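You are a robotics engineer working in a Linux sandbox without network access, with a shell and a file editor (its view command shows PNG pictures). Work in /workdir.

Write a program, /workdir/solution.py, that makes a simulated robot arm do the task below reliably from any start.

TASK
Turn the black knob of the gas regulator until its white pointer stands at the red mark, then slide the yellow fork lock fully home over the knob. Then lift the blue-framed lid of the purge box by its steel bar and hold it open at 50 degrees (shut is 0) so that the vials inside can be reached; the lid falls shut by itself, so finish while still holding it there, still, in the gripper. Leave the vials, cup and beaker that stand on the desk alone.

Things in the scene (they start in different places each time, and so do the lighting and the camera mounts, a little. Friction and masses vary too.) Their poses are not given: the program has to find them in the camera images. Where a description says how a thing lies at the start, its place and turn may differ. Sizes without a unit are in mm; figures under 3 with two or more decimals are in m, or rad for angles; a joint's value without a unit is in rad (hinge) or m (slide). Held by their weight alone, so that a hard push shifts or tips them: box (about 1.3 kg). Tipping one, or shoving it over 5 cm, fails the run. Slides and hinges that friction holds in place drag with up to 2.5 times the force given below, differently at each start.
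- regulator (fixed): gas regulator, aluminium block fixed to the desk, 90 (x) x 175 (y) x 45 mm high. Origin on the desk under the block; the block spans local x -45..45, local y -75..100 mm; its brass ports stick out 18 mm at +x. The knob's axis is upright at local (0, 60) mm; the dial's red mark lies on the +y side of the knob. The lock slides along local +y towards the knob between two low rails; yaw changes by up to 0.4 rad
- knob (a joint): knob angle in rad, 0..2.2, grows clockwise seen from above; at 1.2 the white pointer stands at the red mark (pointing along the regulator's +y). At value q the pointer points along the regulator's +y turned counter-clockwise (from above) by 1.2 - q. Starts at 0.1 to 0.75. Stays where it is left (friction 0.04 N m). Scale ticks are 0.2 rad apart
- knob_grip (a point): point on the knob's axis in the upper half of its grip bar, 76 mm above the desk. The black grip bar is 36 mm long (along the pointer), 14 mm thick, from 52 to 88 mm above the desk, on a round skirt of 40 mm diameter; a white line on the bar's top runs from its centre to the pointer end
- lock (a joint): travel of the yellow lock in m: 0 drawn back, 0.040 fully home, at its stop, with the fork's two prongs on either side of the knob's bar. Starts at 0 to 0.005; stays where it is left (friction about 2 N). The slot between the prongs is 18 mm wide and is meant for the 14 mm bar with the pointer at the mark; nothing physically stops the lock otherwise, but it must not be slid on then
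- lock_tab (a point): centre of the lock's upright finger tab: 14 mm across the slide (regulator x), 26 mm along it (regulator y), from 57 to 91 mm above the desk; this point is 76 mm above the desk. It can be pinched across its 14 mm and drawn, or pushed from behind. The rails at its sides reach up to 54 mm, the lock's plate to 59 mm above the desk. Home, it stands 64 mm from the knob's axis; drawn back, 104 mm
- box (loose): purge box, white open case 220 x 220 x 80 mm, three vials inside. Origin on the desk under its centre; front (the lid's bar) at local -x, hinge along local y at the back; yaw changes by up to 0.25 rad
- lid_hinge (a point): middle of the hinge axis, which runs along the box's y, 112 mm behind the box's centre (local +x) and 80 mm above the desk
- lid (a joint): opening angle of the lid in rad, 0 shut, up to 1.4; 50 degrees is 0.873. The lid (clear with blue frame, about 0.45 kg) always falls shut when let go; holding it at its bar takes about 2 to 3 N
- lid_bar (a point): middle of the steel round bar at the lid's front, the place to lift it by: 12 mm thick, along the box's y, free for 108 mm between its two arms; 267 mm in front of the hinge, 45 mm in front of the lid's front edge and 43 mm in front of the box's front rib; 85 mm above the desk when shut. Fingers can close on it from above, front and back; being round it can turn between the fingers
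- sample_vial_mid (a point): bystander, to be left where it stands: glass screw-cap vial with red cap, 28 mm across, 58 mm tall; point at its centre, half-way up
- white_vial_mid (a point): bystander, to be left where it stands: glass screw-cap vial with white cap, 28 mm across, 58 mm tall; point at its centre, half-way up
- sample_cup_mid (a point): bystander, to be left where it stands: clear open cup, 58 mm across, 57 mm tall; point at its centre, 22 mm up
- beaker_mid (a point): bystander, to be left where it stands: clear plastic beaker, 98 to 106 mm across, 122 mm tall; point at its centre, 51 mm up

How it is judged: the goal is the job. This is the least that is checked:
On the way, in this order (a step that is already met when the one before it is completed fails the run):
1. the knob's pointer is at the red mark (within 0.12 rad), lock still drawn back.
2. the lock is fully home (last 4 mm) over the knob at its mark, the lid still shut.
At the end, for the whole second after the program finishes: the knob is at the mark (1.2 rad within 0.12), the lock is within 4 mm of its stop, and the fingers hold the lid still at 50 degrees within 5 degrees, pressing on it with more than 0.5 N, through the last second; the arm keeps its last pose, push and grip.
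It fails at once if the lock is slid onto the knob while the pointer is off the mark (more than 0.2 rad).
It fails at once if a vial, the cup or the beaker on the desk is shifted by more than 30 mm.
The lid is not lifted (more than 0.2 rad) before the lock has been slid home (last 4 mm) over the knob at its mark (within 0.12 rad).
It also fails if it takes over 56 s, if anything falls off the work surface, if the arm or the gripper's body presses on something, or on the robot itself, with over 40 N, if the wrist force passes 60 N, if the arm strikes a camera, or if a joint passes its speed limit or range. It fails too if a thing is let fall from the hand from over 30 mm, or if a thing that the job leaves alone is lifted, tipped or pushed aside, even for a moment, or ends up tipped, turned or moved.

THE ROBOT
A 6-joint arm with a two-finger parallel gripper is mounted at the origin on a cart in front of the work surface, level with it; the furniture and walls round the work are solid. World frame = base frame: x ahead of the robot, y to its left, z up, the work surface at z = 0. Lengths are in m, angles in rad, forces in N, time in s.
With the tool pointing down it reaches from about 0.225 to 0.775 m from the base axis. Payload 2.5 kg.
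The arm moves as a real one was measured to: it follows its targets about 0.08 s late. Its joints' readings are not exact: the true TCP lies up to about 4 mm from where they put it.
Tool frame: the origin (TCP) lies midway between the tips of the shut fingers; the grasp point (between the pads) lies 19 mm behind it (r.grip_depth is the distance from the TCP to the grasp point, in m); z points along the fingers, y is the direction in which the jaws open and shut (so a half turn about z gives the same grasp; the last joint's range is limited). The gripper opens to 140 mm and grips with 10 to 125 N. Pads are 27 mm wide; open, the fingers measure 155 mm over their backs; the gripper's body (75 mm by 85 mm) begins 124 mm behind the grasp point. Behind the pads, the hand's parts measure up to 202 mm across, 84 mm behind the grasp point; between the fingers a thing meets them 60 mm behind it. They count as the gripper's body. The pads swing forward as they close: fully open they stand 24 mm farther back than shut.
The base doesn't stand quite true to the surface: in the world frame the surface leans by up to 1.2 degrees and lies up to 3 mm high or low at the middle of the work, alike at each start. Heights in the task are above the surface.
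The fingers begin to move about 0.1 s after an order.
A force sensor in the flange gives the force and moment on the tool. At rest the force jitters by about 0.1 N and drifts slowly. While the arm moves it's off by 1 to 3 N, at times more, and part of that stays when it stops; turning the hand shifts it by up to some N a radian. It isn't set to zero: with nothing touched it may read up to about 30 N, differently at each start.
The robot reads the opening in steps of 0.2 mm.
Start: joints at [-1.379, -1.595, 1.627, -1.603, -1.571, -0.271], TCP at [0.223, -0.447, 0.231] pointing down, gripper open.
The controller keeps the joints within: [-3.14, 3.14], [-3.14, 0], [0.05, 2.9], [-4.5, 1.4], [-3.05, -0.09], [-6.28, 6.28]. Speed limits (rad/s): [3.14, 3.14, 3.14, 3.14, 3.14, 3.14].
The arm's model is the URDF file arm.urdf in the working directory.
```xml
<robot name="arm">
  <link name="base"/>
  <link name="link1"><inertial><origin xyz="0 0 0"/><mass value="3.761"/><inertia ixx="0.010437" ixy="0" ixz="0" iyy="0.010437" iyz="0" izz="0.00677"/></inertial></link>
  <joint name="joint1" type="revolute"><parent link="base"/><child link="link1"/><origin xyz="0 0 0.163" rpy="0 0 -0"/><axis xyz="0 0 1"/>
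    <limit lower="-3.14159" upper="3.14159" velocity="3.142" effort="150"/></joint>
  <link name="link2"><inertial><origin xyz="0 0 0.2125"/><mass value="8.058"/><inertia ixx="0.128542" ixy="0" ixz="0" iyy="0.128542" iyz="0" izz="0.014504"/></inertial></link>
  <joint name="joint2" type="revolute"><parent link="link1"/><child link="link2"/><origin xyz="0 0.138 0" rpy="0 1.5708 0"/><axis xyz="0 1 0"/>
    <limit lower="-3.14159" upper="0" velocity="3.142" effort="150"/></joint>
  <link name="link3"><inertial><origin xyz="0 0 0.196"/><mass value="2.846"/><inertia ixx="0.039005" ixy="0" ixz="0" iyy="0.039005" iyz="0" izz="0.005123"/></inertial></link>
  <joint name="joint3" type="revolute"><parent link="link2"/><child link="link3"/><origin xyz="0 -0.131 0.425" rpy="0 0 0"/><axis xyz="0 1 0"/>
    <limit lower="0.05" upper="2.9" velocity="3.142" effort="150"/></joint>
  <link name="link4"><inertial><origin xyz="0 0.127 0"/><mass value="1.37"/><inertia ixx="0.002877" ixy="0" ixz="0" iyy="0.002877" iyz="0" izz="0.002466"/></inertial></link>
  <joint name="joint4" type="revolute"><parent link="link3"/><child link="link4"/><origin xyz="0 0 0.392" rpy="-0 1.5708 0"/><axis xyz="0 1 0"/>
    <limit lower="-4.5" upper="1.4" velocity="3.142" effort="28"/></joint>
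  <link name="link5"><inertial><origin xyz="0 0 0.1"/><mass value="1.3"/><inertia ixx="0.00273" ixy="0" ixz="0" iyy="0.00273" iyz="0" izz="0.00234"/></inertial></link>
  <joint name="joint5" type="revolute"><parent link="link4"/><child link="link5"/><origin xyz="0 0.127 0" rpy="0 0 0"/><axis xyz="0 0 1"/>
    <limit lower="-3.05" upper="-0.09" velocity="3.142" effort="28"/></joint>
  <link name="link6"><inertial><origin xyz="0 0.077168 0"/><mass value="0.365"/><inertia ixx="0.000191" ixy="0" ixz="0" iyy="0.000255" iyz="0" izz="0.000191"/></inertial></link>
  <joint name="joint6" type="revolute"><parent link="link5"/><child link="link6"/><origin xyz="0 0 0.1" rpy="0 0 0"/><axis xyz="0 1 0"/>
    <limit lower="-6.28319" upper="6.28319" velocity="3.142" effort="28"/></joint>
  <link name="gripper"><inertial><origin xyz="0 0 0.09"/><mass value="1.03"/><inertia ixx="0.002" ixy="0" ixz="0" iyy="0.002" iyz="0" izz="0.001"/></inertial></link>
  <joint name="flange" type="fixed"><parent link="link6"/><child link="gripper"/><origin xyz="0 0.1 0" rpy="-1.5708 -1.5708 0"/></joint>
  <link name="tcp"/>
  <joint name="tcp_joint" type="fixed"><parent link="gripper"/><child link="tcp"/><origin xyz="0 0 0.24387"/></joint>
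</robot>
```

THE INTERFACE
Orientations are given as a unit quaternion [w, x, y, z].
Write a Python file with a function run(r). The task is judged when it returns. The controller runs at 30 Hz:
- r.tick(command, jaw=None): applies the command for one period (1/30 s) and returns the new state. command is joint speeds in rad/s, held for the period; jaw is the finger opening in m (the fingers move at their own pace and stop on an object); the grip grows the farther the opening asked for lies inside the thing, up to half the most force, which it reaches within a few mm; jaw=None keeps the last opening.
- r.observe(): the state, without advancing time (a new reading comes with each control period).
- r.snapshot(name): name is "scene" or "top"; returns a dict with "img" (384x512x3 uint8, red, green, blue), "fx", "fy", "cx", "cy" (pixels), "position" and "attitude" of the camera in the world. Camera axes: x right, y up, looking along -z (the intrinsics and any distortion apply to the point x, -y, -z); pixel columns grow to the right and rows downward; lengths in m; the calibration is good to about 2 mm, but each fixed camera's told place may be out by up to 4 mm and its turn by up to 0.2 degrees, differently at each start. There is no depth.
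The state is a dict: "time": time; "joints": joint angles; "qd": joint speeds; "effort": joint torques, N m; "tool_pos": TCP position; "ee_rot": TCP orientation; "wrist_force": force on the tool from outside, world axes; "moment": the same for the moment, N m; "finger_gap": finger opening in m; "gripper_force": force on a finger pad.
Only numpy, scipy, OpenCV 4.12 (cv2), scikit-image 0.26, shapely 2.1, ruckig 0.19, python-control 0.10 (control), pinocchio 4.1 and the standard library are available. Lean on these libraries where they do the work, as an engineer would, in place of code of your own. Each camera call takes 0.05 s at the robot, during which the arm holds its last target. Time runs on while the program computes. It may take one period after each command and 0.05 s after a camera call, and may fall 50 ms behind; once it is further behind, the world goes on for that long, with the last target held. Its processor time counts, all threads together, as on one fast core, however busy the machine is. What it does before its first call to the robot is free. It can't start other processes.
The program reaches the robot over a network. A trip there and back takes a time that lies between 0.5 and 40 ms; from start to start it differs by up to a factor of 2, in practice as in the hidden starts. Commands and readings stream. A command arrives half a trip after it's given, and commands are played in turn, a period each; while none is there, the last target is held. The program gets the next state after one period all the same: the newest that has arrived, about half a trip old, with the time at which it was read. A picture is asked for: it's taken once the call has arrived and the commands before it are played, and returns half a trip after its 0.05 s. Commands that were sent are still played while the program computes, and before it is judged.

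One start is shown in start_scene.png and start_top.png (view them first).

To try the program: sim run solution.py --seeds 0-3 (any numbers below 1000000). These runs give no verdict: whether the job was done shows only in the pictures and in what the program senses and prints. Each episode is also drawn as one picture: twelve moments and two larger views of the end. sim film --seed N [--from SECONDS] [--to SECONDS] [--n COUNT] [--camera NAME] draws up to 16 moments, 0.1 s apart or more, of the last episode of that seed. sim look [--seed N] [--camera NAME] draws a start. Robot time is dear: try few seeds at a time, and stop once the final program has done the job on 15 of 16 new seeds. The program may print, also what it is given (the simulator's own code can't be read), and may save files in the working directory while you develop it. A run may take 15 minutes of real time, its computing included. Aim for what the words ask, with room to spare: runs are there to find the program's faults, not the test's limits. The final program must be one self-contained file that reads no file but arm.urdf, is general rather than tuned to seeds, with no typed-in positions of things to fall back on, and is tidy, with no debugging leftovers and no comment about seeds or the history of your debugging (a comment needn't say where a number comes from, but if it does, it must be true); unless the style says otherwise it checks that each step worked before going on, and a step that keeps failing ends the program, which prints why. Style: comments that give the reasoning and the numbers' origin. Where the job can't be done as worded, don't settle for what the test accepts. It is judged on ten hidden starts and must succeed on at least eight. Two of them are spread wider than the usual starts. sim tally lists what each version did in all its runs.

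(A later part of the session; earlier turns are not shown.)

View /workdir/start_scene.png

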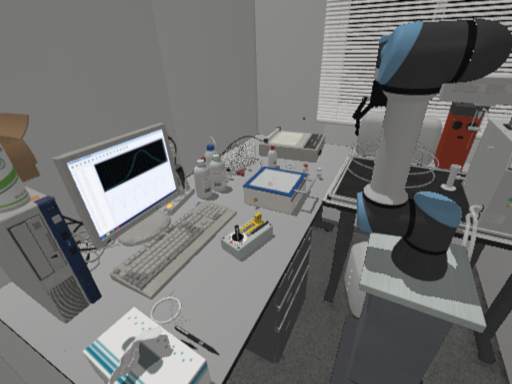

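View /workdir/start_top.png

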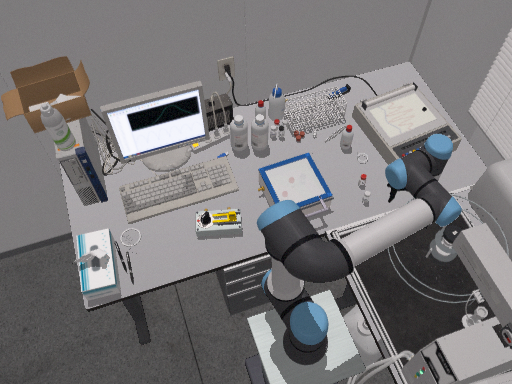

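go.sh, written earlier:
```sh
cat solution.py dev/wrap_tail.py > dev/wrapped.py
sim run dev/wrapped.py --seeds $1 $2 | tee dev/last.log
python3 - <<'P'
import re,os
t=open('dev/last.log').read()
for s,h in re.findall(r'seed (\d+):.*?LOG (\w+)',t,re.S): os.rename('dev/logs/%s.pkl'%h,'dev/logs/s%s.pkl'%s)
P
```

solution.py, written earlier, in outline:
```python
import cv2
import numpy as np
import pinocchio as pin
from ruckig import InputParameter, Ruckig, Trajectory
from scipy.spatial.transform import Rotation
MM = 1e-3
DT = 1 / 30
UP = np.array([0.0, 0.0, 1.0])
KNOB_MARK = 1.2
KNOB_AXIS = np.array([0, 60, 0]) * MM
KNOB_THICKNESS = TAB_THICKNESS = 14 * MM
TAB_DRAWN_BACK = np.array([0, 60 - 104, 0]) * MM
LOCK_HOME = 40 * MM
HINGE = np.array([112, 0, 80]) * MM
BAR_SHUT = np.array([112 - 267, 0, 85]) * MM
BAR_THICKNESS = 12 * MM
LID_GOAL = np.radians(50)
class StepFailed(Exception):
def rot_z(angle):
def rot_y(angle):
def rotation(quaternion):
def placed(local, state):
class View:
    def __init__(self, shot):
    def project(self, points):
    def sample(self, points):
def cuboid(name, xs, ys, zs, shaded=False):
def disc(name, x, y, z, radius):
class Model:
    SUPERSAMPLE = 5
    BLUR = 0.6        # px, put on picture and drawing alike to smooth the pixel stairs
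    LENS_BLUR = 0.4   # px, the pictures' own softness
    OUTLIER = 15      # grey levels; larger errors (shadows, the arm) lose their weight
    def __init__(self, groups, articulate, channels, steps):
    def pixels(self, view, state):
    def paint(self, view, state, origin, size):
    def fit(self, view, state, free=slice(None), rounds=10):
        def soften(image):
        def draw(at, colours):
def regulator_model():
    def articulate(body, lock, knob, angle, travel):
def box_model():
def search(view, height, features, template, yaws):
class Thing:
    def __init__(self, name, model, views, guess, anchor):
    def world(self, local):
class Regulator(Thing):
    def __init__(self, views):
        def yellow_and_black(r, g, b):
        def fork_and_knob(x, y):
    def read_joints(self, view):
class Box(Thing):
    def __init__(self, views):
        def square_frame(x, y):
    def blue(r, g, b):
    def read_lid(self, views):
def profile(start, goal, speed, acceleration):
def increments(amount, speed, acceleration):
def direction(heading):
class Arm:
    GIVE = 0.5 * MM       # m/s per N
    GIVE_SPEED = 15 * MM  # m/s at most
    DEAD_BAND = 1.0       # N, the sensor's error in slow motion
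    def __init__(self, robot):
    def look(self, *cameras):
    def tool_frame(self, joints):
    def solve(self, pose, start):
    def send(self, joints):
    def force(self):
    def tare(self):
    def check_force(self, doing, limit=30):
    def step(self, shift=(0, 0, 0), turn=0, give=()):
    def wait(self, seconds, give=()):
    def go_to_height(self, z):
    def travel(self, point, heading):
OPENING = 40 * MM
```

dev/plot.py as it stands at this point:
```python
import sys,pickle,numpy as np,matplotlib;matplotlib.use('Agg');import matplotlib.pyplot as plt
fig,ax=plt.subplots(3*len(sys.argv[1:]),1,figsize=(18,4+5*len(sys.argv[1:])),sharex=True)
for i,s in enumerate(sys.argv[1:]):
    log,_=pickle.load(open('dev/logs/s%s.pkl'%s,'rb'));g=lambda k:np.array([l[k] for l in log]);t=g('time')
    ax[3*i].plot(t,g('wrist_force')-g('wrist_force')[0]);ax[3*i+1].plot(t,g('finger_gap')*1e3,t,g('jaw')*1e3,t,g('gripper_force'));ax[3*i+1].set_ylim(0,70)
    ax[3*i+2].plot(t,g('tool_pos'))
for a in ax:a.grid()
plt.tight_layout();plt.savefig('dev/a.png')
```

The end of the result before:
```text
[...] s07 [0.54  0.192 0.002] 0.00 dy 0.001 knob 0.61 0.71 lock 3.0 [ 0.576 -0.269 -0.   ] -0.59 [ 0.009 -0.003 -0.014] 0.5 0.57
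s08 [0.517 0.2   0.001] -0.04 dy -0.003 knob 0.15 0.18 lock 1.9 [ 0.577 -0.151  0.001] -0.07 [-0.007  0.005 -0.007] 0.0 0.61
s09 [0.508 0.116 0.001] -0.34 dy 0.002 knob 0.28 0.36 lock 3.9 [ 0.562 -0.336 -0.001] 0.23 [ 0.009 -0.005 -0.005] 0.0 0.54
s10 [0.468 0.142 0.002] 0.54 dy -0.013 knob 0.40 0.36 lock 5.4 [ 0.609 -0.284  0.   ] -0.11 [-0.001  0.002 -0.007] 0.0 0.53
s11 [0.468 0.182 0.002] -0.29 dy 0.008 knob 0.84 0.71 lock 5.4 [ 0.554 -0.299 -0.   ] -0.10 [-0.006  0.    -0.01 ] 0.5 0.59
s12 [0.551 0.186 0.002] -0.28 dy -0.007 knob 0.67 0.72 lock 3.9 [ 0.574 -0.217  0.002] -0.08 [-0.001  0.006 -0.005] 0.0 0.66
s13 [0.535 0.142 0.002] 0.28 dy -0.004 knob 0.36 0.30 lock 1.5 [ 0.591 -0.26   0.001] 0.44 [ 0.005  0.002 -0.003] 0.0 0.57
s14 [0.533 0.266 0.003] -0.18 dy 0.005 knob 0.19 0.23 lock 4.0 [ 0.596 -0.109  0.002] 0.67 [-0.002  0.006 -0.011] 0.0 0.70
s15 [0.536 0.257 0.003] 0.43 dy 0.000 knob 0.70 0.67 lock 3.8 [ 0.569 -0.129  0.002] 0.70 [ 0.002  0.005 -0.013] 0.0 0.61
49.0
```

```bash
cd /workdir; time bash dev/go.sh 2,5,9,11,15; python3 dev/summ.py 2 5 9 11 15; python3 dev/plot.py 2 9 15
```

View /workdir/dev/a.png

View /workdir/dev/b.png

```text
seed 2: ran (37.48 s, 0.84 s of it while the program computed)
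  peaks (forces smoothed over 0.04 s; joint_speed as a share of its limit): {'wrist_N': 14.24, 'joint_speed': 0.38}
  printed:
    Knob seen at 1.30 rad, lock at 3.5 mm.
    Knob seen at 1.23 rad, lock at 40.1 mm.
    Lid seen at 49.5 degrees.
    Done: knob at the mark, lock home, lid held open.
    LOG 4ecba3
seed 5: ran (36.18 s, 0.47 s of it while the program computed)
  peaks (forces smoothed over 0.04 s; joint_speed as a share of its limit): {'wrist_N': 13.79, 'joint_speed': 0.38}
  printed:
    Knob seen at 1.22 rad, lock at 0.5 mm.
    Knob seen at 1.22 rad, lock at 39.9 mm.
    Lid seen at 50.5 degrees.
    Done: knob at the mark, lock home, lid held open.
    LOG 5a6b9b
seed 9: ran (36.09 s, 0.63 s of it while the program computed)
  peaks (forces smoothed over 0.04 s; joint_speed as a share of its limit): {'wrist_N': 13.71, 'joint_speed': 0.38}
  printed:
    Knob seen at 1.17 rad, lock at 4.1 mm.
    Knob seen at 1.09 rad, lock at 40.2 mm.
    Lid seen at 50.0 degrees.
    Done: knob at the mark, lock home, lid held open.
    LOG 3a37ed
seed 11: ran (44.25 s, 0.77 s of it while the program computed)
  peaks (forces smoothed over 0.04 s; joint_speed as a share of its limit): {'wrist_N': 14.13, 'joint_speed': 0.38}
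  printed:
    Knob seen at 0.97 rad, lock at 5.3 mm.
    Trying again: the knob's pointer is not at the mark.
    Knob seen at 1.34 rad, lock at 5.2 mm.
    Knob seen at 1.37 rad, lock at 41.8 mm.
    Lid seen at 50.0 degrees.
    Done: knob at the mark, lock home, lid held open.
    LOG 98941e
seed 15: ran (34.33 s, 0.57 s of it while the program computed)
  peaks (forces smoothed over 0.04 s; joint_speed as a share of its limit): {'wrist_N': 13.59, 'joint_speed': 0.38}
  printed:
    Knob seen at 1.20 rad, lock at 2.9 mm.
    Knob seen at 1.20 rad, lock at 40.5 mm.
    Lid seen at 49.0 degrees.
    Done: knob at the mark, lock home, lid held open.
    LOG 502865
seed 2 drawn, picture: /workdir/pics/film_25_2.png
seed 5 drawn, picture: /workdir/pics/film_25_5.png
seed 9 drawn, picture: /workdir/pics/film_25_9.png
seed 11 drawn, picture: /workdir/pics/film_25_11.png
seed 15 drawn, picture: /workdir/pics/film_25_15.png
5 run
2 reg [0.492 0.248] -0.26 box [ 0.547 -0.333] -0.75 | knob 0.29->1.23 lock 40.2 lid [51.0, 49.0, 49.5] | err knob [-5.2 -4.2] bar [-1.  0.] gaps [12.5, 12.5, 10.8] grip 21
5 reg [0.481 0.225] 0.44 box [ 0.534 -0.196] 0.16 | knob 0.38->1.22 lock 39.5 lid [59.5, 50.5, 50.5] | err knob [-4.3 -2. ] bar [-1.5 -0.1] gaps [12.5, 12.5, 10.8] grip 20
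9 reg [0.508 0.116] -0.34 box [ 0.562 -0.335] 0.23 | knob 0.28->1.09 lock 40.4 lid [50.5, 50.0, 50.0] | err knob [-3.7 -2.8] bar [0.4 0. ] gaps [12.5, 12.5, 10.8] grip 20
11 reg [0.468 0.182] -0.29 box [ 0.554 -0.299] -0.10 | knob 0.84->1.36 lock 41.9 lid [50.5, 49.5, 49.5] | err knob [0.1 0. ] bar [0.9 0.1] gaps [12.5, 12.5, 10.8] grip 20
15 reg [0.536 0.257] 0.43 box [ 0.569 -0.128] 0.70 | knob 0.70->1.21 lock 40.0 lid [49.5, 49.0, 49.0] | err knob [-0.  -0.1] bar [0.9 0.1] gaps [12.5, 12.3, 10.8] grip 20

real	1m32.891s
user	0m0.049s
sys	0m0.026s
```

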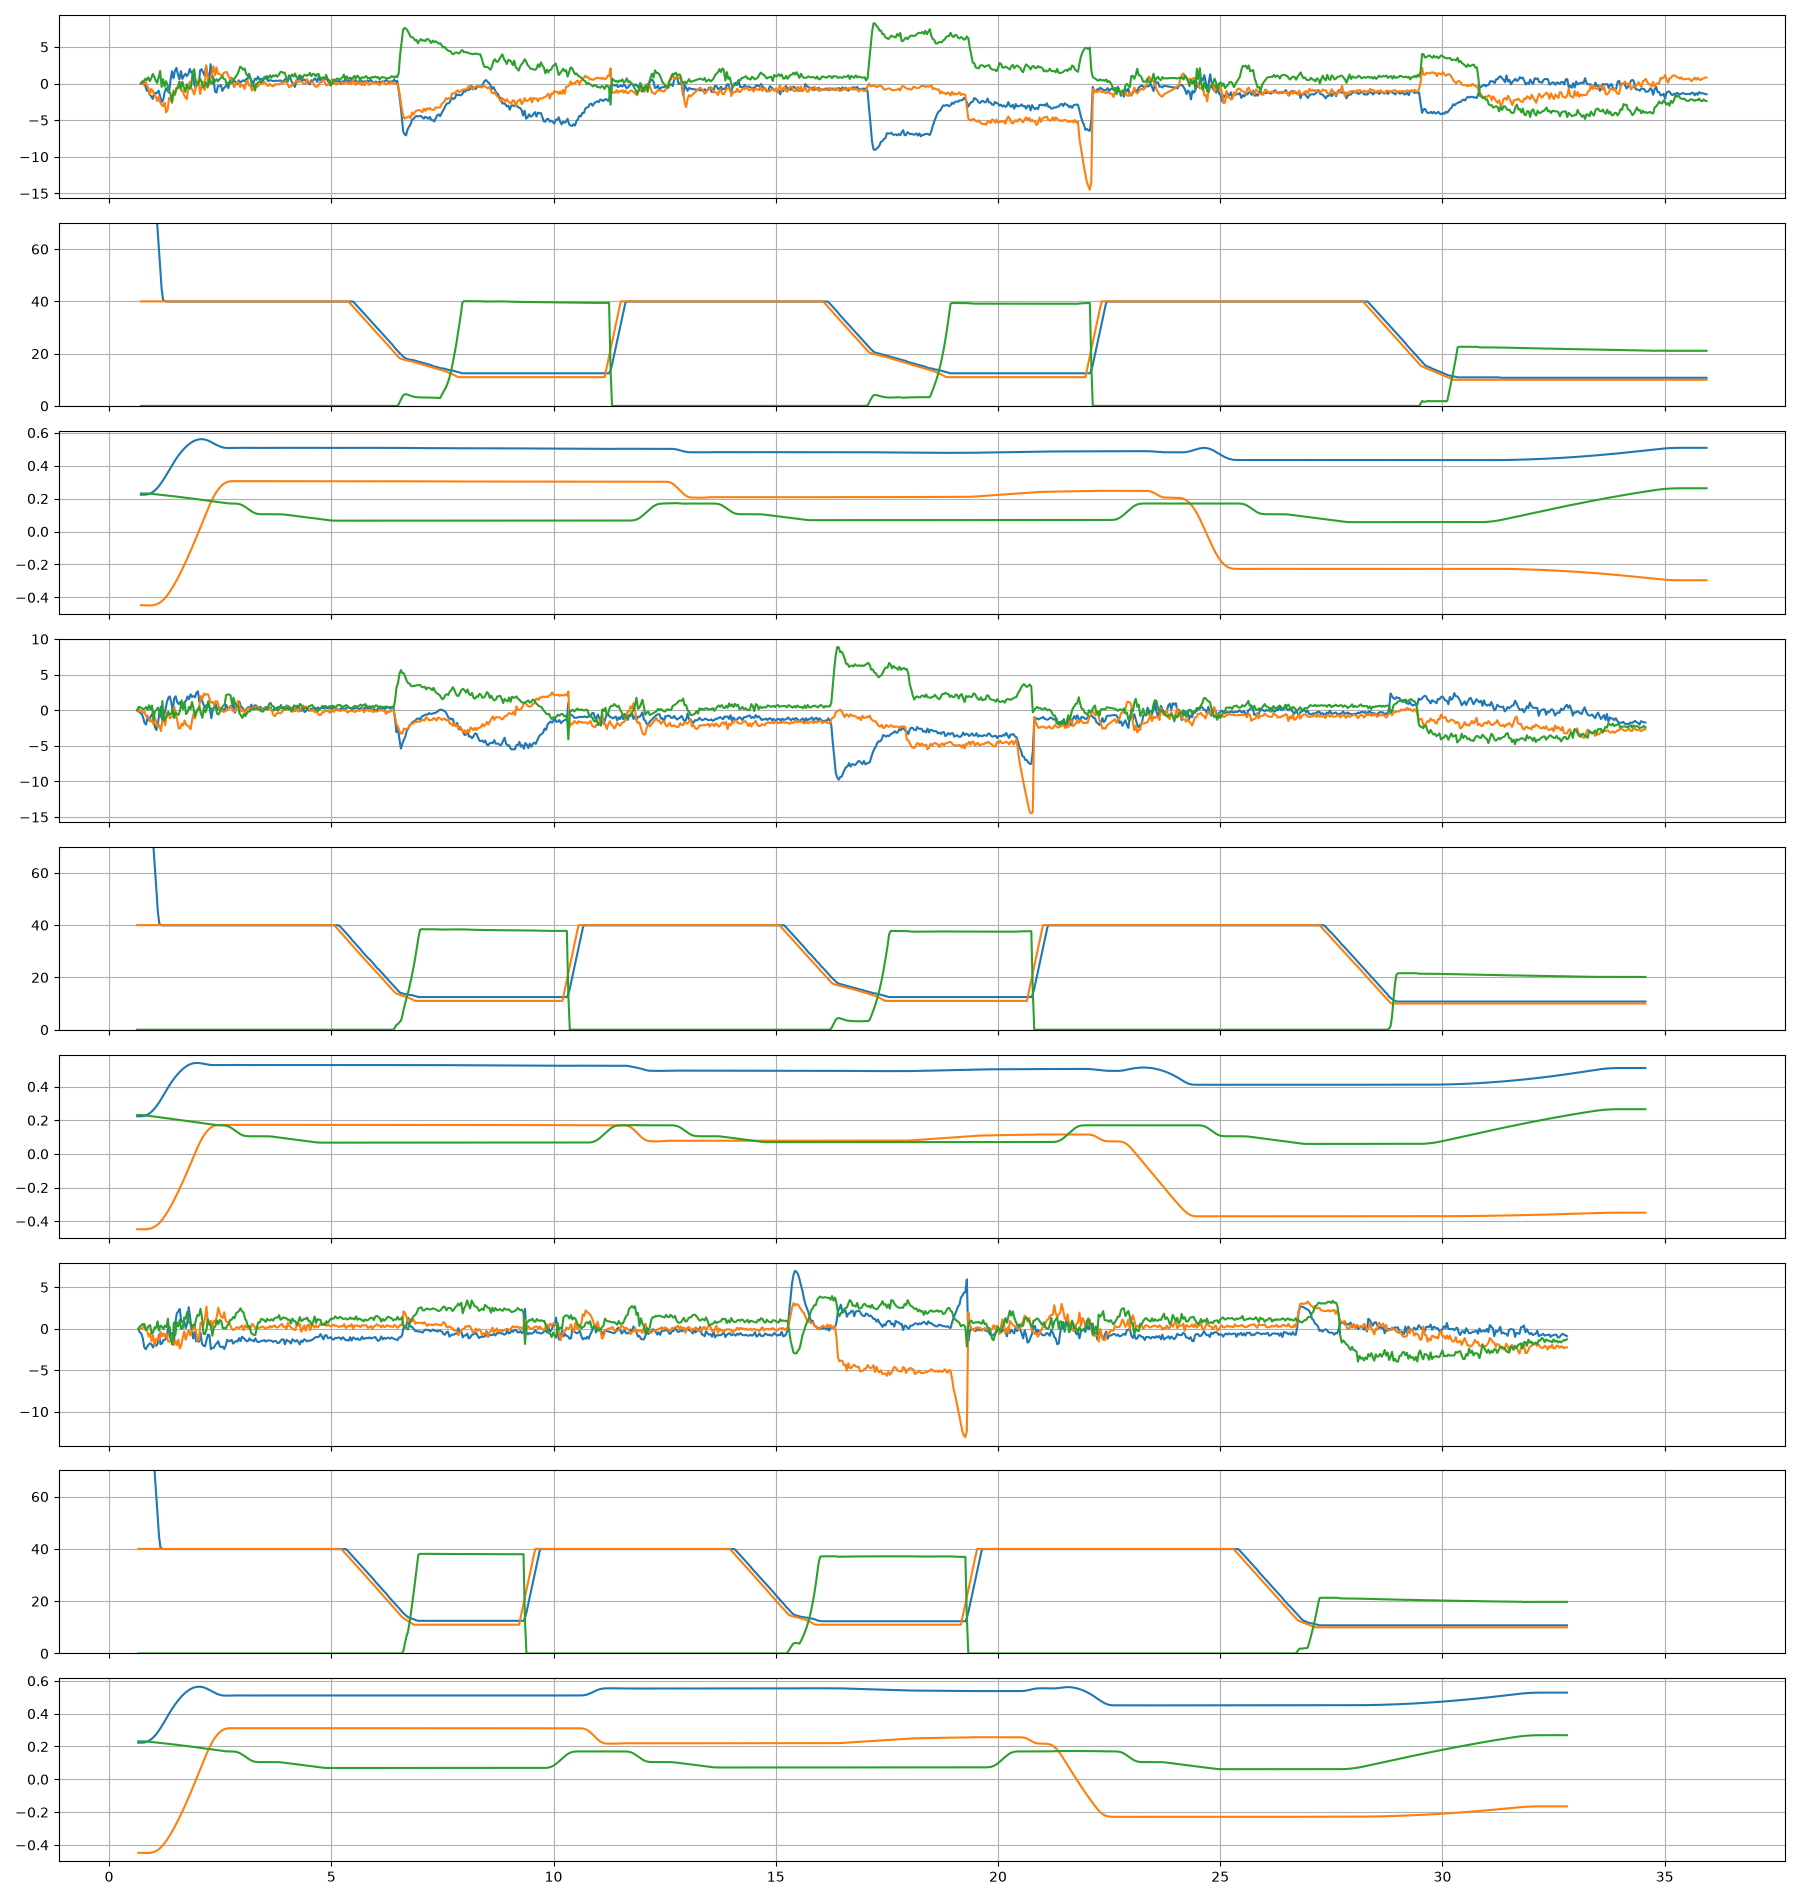

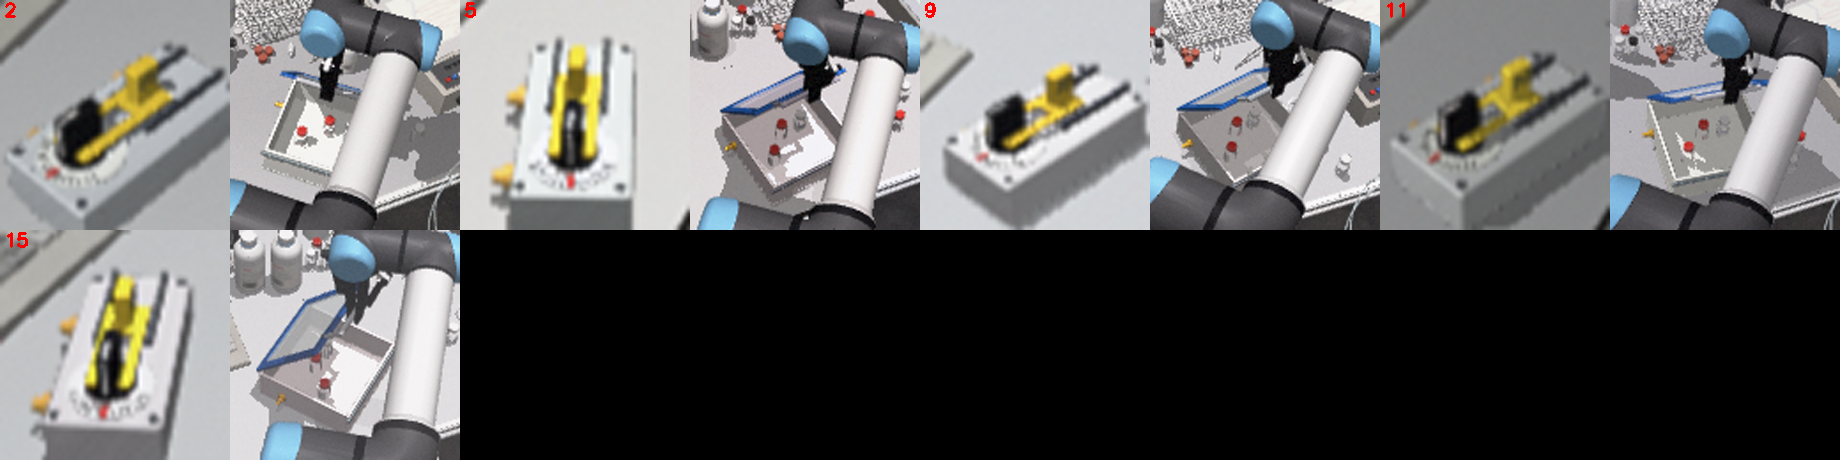

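```bash
cd /workdir; cat > dev/t6.py <<'E'
import sys;sys.path.insert(0,'.')
from solution import *
import pickle
ims=[]
for s in (2,9,11):
    log,sh=pickle.load(open('dev/logs/s%s.pkl'%s,'rb'))
    V={n:View(d) for n,d in sh[:2]};r=Regulator(V)
    for n,d in sh[2:4]:
        v=View(d);r.read_joints(v);st=r.fits['scene'].copy()
        u,w=v.project(placed(KNOB_AXIS+UP*.065,st)).astype(int);o=np.array([u-14,w-14]);sz=np.array([28,28])
        im=cv2.resize(d['img'][w-14:w+14,u-14:u+14,::-1],(308,308),interpolation=cv2.INTER_CUBIC)
        st[3]=1.2;lab=cv2.resize(r.model.paint(v,st,o,sz),(308,308),interpolation=cv2.INTER_NEAREST)
        e=cv2.morphologyEx(lab,cv2.MORPH_GRADIENT,np.ones((2,2)))>0;im2=im.copy();im2[e]=(0,255,0)
        cv2.putText(im,'%d %.2f'%(s,r.knob),(4,16),0,.6,(0,0,255),2);ims.append(np.vstack([im,im2]))
cv2.imwrite('dev/a.png',np.hstack(ims))
E
python3 dev/t6.py
```

View /workdir/dev/a.png

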